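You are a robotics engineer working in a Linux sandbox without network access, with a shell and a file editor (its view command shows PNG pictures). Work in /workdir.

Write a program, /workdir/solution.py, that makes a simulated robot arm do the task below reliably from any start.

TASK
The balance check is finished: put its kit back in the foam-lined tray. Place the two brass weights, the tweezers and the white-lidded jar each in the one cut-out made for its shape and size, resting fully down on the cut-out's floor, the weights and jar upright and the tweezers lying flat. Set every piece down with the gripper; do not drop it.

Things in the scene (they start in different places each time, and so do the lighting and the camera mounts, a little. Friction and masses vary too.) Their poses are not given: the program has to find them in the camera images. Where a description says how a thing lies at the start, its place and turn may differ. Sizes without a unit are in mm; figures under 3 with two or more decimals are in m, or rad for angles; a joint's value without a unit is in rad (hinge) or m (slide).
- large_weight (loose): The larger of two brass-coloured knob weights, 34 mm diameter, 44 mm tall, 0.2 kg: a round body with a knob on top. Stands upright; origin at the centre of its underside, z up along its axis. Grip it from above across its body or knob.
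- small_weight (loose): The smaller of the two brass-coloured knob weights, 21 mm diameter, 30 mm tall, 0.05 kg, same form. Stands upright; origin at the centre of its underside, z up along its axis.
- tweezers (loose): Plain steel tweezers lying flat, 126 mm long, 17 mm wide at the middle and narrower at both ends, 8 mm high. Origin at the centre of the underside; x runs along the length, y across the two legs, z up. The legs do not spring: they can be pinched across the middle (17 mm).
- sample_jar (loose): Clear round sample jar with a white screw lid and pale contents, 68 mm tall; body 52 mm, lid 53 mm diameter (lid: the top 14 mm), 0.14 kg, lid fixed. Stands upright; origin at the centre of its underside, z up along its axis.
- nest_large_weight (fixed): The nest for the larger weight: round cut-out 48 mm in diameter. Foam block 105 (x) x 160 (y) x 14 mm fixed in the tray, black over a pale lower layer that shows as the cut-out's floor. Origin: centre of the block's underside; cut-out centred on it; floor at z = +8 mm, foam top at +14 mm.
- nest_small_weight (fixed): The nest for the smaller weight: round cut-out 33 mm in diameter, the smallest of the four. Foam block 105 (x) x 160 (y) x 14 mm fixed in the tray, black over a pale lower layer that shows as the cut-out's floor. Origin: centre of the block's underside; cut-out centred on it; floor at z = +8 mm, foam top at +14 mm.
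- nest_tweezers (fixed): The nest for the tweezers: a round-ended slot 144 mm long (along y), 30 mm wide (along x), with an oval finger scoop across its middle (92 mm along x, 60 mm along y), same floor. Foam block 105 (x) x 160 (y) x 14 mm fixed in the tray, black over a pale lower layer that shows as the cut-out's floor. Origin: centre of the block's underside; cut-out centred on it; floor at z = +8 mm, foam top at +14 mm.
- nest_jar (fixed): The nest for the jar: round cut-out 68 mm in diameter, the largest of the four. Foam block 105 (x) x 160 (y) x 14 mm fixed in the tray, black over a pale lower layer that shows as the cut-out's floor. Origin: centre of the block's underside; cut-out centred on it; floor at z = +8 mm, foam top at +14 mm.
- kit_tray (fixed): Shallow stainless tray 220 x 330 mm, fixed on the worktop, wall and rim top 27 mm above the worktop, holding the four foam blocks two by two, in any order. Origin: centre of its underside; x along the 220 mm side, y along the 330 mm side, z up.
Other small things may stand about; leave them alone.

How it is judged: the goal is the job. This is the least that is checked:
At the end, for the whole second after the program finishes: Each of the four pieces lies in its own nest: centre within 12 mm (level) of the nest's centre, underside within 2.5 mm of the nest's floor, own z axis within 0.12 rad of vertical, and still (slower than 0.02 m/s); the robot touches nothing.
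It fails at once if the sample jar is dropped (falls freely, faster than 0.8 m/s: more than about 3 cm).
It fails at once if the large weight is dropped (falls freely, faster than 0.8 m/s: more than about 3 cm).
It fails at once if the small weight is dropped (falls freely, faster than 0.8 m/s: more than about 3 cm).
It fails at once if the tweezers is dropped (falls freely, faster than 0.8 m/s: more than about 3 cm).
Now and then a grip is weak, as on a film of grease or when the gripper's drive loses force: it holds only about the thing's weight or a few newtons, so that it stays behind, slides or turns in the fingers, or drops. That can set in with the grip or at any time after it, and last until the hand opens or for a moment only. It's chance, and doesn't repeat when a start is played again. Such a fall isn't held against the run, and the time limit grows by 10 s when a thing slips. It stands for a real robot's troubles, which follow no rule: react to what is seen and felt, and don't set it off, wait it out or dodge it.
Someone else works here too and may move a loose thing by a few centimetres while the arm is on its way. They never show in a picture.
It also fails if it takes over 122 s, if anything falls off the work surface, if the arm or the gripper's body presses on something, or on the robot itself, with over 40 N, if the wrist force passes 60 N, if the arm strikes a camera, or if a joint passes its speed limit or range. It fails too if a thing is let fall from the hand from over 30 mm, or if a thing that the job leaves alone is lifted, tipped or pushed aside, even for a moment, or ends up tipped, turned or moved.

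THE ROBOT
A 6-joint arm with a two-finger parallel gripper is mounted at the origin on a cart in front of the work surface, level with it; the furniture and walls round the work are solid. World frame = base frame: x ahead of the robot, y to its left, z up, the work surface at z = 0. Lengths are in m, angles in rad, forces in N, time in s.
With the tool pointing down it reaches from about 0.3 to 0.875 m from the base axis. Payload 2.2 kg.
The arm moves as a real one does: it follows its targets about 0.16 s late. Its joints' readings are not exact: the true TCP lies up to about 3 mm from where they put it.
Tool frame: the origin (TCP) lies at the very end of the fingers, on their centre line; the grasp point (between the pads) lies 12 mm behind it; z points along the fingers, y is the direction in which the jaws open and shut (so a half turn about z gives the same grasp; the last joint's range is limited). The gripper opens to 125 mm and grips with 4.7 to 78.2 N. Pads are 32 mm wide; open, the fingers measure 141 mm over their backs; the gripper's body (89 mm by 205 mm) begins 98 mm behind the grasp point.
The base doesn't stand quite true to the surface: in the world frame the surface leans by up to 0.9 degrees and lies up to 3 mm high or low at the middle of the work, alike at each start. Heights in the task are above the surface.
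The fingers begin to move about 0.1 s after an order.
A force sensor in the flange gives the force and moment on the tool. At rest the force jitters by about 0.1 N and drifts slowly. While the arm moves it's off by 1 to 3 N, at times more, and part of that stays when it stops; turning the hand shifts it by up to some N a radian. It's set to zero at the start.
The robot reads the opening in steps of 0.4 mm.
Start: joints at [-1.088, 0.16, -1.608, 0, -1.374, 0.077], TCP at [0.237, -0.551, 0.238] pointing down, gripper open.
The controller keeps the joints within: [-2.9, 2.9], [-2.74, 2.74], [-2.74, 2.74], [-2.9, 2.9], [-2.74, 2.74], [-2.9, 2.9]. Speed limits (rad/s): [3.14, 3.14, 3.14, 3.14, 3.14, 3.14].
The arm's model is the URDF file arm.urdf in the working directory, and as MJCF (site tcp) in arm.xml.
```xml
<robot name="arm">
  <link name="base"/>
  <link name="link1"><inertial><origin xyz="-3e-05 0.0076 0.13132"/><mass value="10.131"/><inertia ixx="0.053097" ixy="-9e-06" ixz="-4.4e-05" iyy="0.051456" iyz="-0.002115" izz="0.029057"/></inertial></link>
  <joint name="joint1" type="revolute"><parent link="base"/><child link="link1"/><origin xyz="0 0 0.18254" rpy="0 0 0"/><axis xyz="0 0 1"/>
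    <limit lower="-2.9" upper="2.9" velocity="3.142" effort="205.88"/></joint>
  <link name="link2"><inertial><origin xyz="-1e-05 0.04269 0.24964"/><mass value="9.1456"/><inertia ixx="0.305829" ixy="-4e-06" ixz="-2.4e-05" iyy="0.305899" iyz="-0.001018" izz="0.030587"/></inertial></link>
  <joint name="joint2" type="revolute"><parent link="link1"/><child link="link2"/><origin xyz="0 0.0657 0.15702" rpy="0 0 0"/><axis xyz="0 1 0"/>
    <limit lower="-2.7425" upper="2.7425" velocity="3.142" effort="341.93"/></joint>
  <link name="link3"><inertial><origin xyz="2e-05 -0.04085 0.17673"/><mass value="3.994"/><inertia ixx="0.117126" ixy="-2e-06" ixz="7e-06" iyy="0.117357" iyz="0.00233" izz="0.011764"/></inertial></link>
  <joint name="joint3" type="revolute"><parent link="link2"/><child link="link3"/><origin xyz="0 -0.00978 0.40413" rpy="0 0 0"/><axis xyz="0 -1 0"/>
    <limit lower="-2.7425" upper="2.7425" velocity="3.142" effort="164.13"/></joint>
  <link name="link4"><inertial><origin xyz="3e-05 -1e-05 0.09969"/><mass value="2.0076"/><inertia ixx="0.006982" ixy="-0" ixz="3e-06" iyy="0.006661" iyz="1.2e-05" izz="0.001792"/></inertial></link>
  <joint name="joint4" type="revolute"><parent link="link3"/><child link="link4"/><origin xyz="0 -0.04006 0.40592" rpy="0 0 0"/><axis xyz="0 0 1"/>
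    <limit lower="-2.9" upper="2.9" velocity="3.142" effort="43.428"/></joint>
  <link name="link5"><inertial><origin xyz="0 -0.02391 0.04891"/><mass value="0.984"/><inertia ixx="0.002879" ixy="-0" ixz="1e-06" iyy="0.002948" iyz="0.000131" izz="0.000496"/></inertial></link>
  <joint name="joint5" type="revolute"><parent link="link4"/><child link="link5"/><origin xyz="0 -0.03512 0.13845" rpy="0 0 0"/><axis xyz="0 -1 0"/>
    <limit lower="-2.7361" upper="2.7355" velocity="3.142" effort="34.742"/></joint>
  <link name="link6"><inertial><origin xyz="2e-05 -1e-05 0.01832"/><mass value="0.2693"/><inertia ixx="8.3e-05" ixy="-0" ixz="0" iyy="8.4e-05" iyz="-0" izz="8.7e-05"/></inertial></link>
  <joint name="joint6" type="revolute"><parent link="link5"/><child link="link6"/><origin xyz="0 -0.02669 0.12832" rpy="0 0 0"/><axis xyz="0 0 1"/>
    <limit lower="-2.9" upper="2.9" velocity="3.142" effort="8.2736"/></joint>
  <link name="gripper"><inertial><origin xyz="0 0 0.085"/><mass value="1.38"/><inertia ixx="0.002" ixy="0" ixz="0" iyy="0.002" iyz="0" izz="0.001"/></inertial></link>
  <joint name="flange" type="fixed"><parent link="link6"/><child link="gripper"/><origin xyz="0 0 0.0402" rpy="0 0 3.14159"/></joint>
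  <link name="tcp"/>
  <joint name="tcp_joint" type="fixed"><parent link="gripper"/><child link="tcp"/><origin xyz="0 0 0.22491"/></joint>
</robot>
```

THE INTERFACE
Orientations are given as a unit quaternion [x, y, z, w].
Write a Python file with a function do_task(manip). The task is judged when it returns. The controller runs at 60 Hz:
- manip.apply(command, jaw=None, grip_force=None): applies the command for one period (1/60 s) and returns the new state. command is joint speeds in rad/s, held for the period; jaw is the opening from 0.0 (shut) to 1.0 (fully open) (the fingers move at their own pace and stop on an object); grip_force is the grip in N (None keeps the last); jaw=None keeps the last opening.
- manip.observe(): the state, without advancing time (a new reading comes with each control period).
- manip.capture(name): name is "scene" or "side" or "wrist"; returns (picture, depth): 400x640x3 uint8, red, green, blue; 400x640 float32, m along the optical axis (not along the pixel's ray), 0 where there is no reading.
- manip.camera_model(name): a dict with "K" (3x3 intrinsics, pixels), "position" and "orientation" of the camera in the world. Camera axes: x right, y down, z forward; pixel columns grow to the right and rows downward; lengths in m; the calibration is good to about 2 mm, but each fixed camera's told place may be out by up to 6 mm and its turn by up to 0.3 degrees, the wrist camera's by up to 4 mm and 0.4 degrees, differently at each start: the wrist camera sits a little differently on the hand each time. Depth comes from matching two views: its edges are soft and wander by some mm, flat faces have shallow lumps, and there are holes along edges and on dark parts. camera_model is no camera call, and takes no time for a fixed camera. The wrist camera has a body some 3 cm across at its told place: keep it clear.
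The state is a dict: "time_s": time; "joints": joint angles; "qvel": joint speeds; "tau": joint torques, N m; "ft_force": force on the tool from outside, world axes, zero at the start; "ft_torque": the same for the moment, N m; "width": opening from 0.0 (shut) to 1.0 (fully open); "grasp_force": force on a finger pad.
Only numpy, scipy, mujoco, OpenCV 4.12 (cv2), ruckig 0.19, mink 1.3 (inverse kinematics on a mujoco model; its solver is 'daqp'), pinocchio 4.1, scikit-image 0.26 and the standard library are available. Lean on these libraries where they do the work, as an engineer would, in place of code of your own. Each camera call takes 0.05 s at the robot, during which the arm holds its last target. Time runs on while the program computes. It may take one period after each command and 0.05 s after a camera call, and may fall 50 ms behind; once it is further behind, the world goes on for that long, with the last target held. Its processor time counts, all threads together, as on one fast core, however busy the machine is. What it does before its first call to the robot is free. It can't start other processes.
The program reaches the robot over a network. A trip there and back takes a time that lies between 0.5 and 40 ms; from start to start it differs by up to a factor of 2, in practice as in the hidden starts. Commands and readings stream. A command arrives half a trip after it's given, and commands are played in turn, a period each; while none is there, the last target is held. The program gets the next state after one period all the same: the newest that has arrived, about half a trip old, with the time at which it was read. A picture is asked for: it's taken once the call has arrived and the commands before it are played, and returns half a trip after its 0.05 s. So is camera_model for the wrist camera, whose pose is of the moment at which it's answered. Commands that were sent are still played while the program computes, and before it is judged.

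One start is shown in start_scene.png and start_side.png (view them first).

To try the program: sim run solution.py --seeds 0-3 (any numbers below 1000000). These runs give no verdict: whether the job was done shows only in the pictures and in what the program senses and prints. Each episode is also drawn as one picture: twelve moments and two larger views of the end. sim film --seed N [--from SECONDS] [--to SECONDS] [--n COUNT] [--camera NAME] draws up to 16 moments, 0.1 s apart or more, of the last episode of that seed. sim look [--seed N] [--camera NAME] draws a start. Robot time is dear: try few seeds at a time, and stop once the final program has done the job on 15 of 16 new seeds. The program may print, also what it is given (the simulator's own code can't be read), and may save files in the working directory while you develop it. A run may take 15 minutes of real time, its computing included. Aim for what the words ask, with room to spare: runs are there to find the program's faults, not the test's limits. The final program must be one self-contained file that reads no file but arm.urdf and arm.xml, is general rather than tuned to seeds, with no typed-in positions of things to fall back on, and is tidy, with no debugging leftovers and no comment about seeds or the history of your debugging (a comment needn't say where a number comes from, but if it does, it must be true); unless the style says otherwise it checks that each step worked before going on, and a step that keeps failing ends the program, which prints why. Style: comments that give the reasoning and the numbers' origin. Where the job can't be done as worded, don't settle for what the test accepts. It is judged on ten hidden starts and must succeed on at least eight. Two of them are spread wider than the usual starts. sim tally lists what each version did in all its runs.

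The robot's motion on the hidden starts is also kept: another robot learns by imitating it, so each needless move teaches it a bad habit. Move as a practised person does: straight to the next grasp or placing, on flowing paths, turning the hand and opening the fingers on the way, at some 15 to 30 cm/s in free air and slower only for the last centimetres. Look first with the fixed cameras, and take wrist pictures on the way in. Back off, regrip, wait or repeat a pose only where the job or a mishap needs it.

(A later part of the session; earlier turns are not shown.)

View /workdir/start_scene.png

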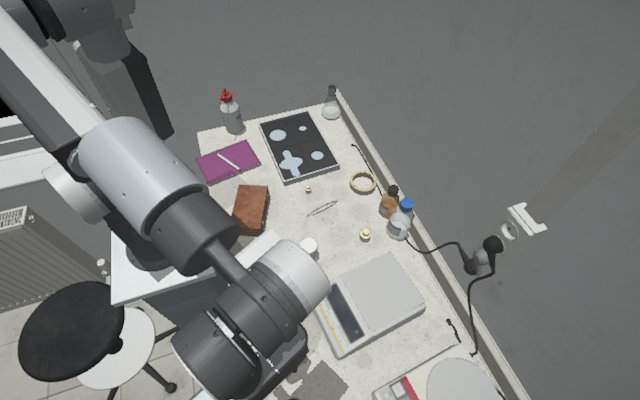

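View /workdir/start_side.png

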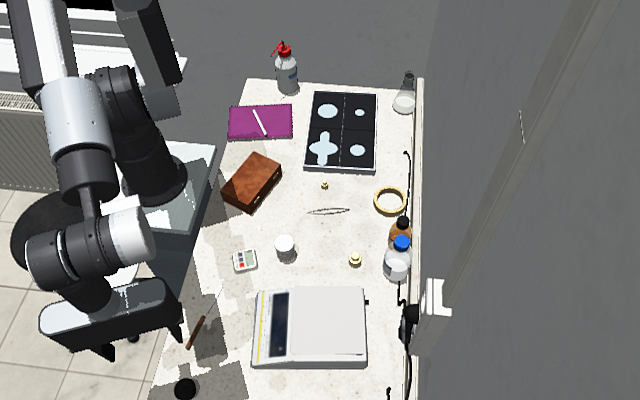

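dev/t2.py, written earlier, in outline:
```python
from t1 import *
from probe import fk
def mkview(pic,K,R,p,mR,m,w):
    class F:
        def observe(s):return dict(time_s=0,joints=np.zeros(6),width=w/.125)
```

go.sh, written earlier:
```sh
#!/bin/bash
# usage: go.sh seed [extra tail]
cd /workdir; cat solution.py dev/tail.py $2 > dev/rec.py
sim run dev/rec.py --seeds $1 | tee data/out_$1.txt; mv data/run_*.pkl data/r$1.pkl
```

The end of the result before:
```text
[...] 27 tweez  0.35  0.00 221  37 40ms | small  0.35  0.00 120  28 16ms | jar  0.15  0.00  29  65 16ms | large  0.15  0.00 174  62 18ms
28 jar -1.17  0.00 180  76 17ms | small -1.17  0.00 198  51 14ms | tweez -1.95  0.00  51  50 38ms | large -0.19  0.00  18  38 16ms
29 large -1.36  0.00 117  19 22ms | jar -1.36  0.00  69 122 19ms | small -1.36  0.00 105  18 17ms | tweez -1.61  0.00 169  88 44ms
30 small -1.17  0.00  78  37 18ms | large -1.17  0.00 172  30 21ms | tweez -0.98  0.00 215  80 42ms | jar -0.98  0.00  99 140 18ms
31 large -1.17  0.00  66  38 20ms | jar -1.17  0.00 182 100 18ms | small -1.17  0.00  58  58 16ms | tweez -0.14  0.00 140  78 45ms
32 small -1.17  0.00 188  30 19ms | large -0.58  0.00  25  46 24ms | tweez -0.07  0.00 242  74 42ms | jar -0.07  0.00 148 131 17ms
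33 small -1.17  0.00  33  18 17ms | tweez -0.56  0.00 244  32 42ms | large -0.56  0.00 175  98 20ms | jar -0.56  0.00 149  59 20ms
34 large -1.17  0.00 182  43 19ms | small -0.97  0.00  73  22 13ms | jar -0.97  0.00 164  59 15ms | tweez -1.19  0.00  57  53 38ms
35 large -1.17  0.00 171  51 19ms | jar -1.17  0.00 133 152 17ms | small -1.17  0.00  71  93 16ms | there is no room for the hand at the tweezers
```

```bash
cd /workdir; dev/go.sh 1
```

```text
seed 1: ran (9.13 s, 0.44 s of it while the program computed)
  peaks (forces smoothed over 0.04 s; joint_speed as a share of its limit): {'wrist_N': 4.27, 'joint_speed': 0.15}
  printed:
    0.07 PICK large weight [ 530.2 -258.1    0. ] ax [0. 0. 1.] nest [652.3 157.5  11. ]
       2.31 #1 locate_round ['large weight'] [ 528.2 -246.8    0.7] ax [0.01 0.   1.  ] 24ms
       2.71 #2 locate_round ['large weight'] [ 528.1 -247.     0.7] ax [-0.02 -0.01  1.  ] 16ms
       3.54 held [-1.5  0.  11. ] ax [ 0.  0. -1.] w 33.1 pose [ 0.5279 -0.247   0.0107 -1.1655  0.    ]
       5.54 #3 locate_held ['large weight'] [626.2  71.1  89.8] ax [-0.01 -0.01  1.  ] 19ms
          hold [-2.  -0.4 11.1] ax [ 0.01  0.01 -1.  ]
       5.54 #3 locate_nest ['large weight'] None 7ms
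       5.92 #4 locate_held ['large weight'] [646.8 137.8  53.2] ax [-0.02 -0.01  1.  ] 16ms
          hold [-2.  -0.4 11.1] ax [ 0.01  0.02 -1.  ]
       5.92 #4 locate_nest ['large weight'] None 8ms
    5.9 s: no steady sight of the large weight's nest
       6.23 #5 locate_held ['large weight'] [651.6 153.2  33.6] ax [-0.   -0.01  1.  ] 19ms
          hold [-2.1 -0.3 11.1] ax [ 0.01  0.   -1.  ]
       6.30 #6 locate_held ['large weight'] [652.5 153.4  34.1] ax [ 0.01 -0.01  1.  ] 13ms
          hold [-2.  -0.3 11.1] ax [ 0.01 -0.01 -1.  ]
       6.30 #6 locate_nest ['large weight'] None 9ms
    6.3 s: no steady sight of the large weight's nest
       6.62 #7 locate_held ['large weight'] [652.6 153.7  33.6] ax [-0.02 -0.01  1.  ] 15ms
          hold [-1.7 -0.6 11.1] ax [ 0.    0.02 -1.  ]
       6.68 #8 locate_held ['large weight'] [652.2 153.8  33.5] ax [-0.01 -0.01  1.  ] 12ms
          hold [-1.9 -0.3 11.1] ax [ 0.01  0.01 -1.  ]
       6.68 #8 locate_nest ['large weight'] None 8ms
    6.7 s: no steady sight of the large weight's nest
       7.00 #9 locate_held ['large weight'] [652.  154.1  33.1] ax [-0.01 -0.02  1.  ] 13ms
          hold [-2.  -0.2 11.1] ax [ 0.01  0.01 -1.  ]
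       7.07 #10 locate_held ['large weight'] [652.4 154.2  33.2] ax [-0.01 -0.02  1.  ] 12ms
          hold [-2.  -0.7 11.1] ax [ 0.01  0.02 -1.  ]
       7.07 #10 locate_nest ['large weight'] None 8ms
    7.1 s: no steady sight of the large weight's nest
       7.38 #11 locate_held ['large weight'] [652.1 153.9  33.1] ax [-0.01 -0.01  1.  ] 8ms
          hold [-1.8 -0.3 11.1] ax [ 0.    0.02 -1.  ]
       7.44 #12 locate_held ['large weight'] [652.  154.   33.1] ax [-0.   -0.01  1.  ] 11ms
          hold [-2.  -0.3 11.1] ax [ 0.01  0.01 -1.  ]
       7.44 #12 locate_nest ['large weight'] None 8ms
    7.4 s: no steady sight of the large weight's nest
       7.76 #13 locate_held ['large weight'] [652.1 153.7  33. ] ax [-0.01 -0.01  1.  ] 12ms
          hold [-1.7 -0.2 11.2] ax [ 0.    0.01 -1.  ]
    Stopped: the large weight is not in its nest after 5 attempts.
seed 1 drawn, picture: /workdir/pics/film_40_1.png
1 run
```

```bash
cd /workdir; cat > dev/show.py <<'E'
from t2 import *
def views(seed):
    L=pickle.load(open(f'data/r{seed}.pkl','rb'));return L,lambda i:(lambda p:mkview(p['pic'],p['K'],p['R'],p['p'],p['mR'],p['m'],p['w']))(L['pics'][i])
if __name__=='__main__':
    L,V=views(sys.argv[1]);o=[]
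    for i in map(int,sys.argv[2:]):
        v=V(i);o.append(np.hstack([v.picture[...,::-1],hv(v.z,v.valid,-.005,.07)]))
    cv2.imwrite('data/a.png',np.vstack(o))
E
python dev/show.py 1 2 3 4 6
```

View /workdir/data/a.png

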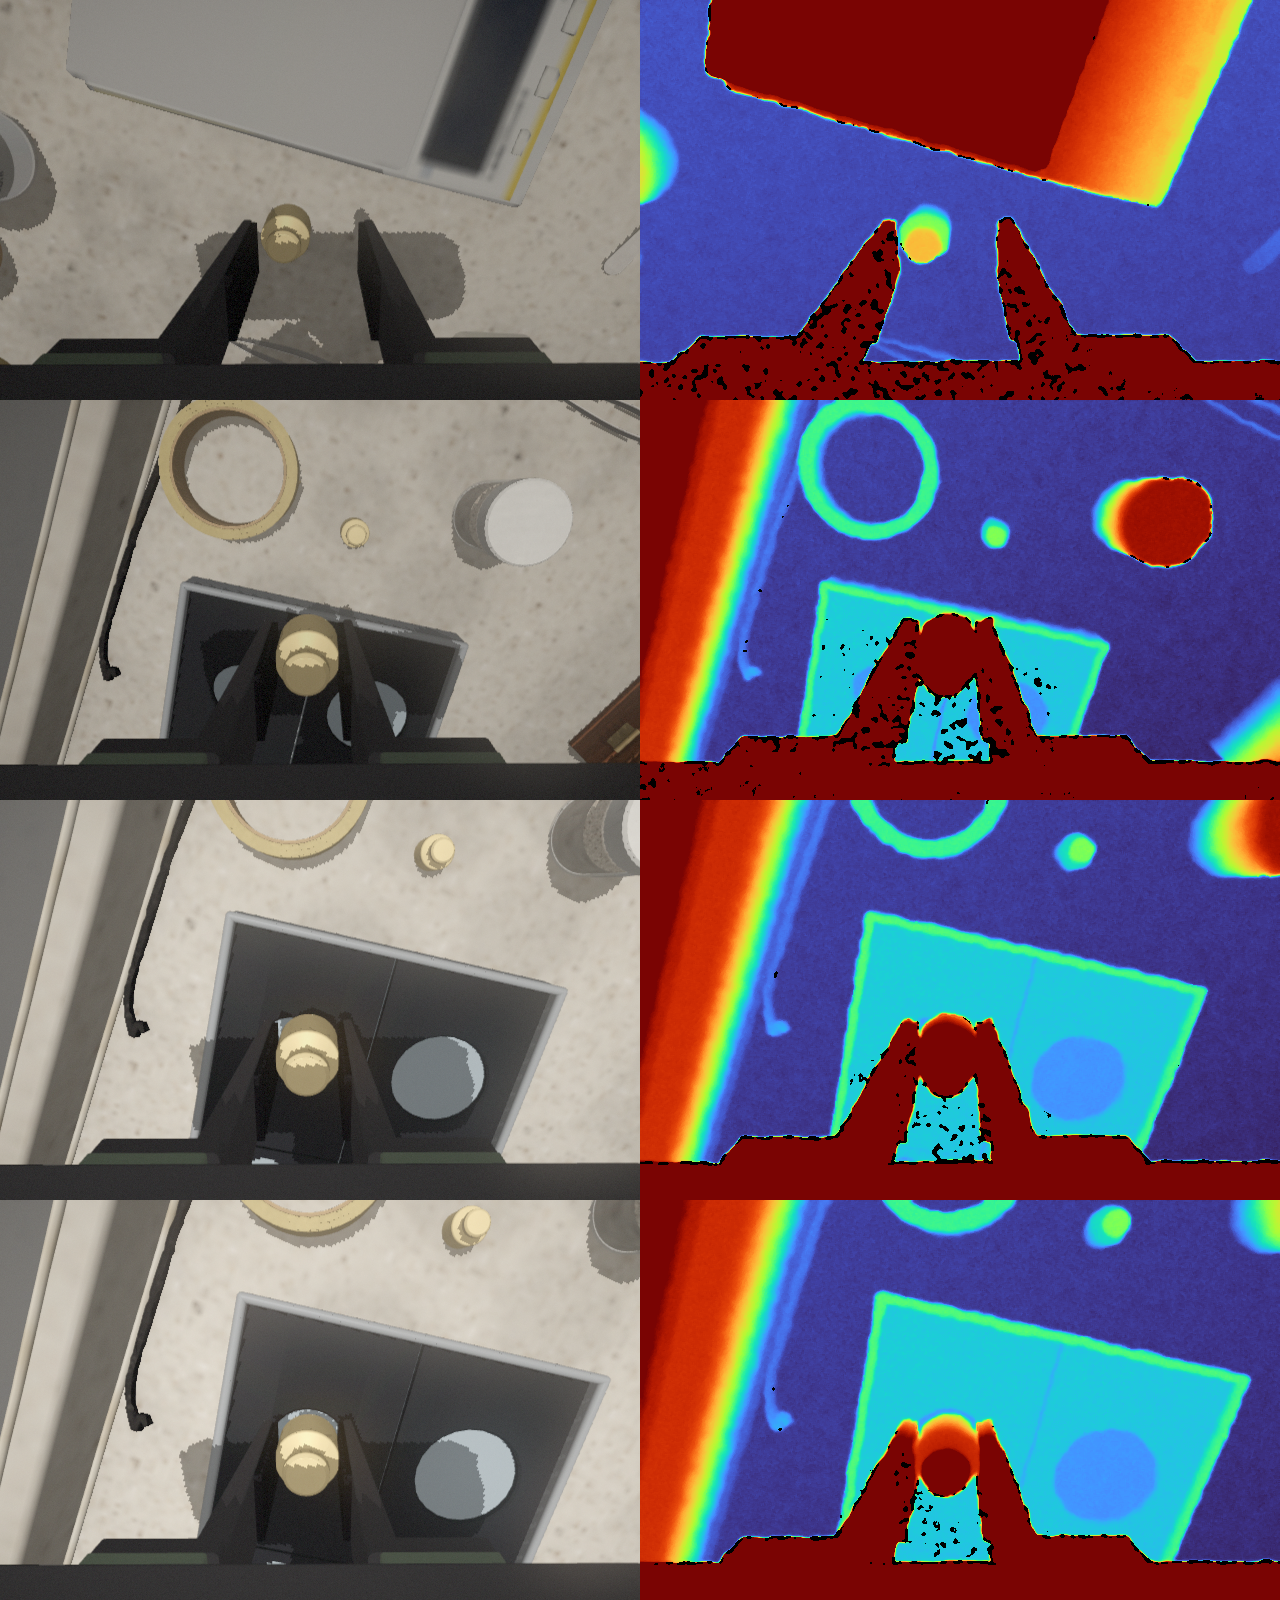

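```bash
cd /workdir; cat > dev/t3.py <<'E'
from show import *
J=S.Job(M(0),S.make_pieces());J.survey();A=J.arm
log,pics=pickle.load(open('data/probe.pkl','rb'))
tag,n,a,pic,b,cm,c=pics[7];p,R=fk(a['joints']);v=mkview(pic,A.K,R,p,A.mount_rotation,A.mount,b['width']*.125)
N=np.array([S.locate_nest(v,P,J.tray_yaw,.02) for P in J.pieces]);c=N.mean(0);e=(N[0]-N[2]+N[1]-N[3]);yaw=np.arctan2(e[1],e[0])-np.pi/2
print(yaw,J.tray_yaw,((N-c)[:,:2]@S.turn2d(yaw)*1000).round(1))
P=v.points[v.clean&~v.hand];q=(P[:,:2]-c[:2])@S.turn2d(yaw);z=P[:,2]-c[2]+.011
I=np.full((1400,1200,3),255,np.uint8)
for a in range(0,1400,50):cv2.line(I,(a,0),(a,1400),(200,200,200));cv2.line(I,(0,a),(1200,a),(200,200,200))
for j,(ax,sg,h) in enumerate(((0,1,.11),(0,-1,.11),(1,1,.165),(1,-1,.165))):
    d=q[:,ax]*sg-h;k=(abs(d)<.02)&(abs(q[:,1-ax])<(.15 if ax==0 else .09))
    t=k&(z>.025)&(z<.03);print(ax,sg,t.sum(),np.percentile(d[t],[10,50,90]).round(4),np.percentile(z[t],90))
    for dd,zz in zip(d[k],z[k]):cv2.circle(I,(int(300+600*(j%2)+dd*1e4),int(400+400*(j//2)-zz*1e4)),1,(0,0,255),-1)
cv2.imwrite('data/a.png',I[:900])
for k in range(0,36,3):
    J=S.Job(M(k),S.make_pieces());J.survey();N=np.array([P.nest[:2] for P in J.pieces]);print(abs((N-N.mean(0))@S.turn2d(J.tray_yaw)*1000).round(1).T.ravel())
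E
python dev/t3.py
```

View /workdir/data/a.png

```text
-0.19294583307733593 -0.1941760923017477 [[ 53.7  81. ]
 [-53.7  81. ]
 [ 53.8 -81. ]
 [-53.8 -81. ]]
0 1 1444 [-0.0034 -0.0019 -0.0002] 0.027073489183560014
0 -1 824 [-0.0042 -0.0031 -0.0014] 0.026428082080557944
1 1 1292 [-0.0044 -0.0031 -0.0011] 0.027006203176453712
1 -1 895 [-0.0043 -0.0031 -0.0015] 0.026373801993206145
[53.1 52.9 53.4 53.6 81.1 80.9 80.9 81.1]
[53.5 53.5 53.5 53.5 81.  81.  81.  81. ]
[53.6 52.9 53.4 53.1 80.1 79.9 79.9 80.1]
[53.4 53.4 53.6 53.6 79.8 80.3 80.7 80.2]
[53.6 53.4 53.6 53.4 80.7 80.3 80.2 79.8]
[53.1 53.4 53.6 52.9 81.1 80.9 81.1 80.9]
[53.5 53.5 53.5 53.5 81.  81.  81.  81. ]
[53.6 53.4 53.4 53.6 81.1 79.9 80.9 80.1]
[53.5 53.5 53.5 53.5 80.  80.  80.  80. ]
[52.9 53.1 53.4 53.6 80.4 80.6 80.4 80.6]
[53.5 53.5 53.5 53.5 80.5 80.5 80.5 80.5]
[53.6 53.4 53.4 53.6 80.7 80.3 80.8 81.2]
```

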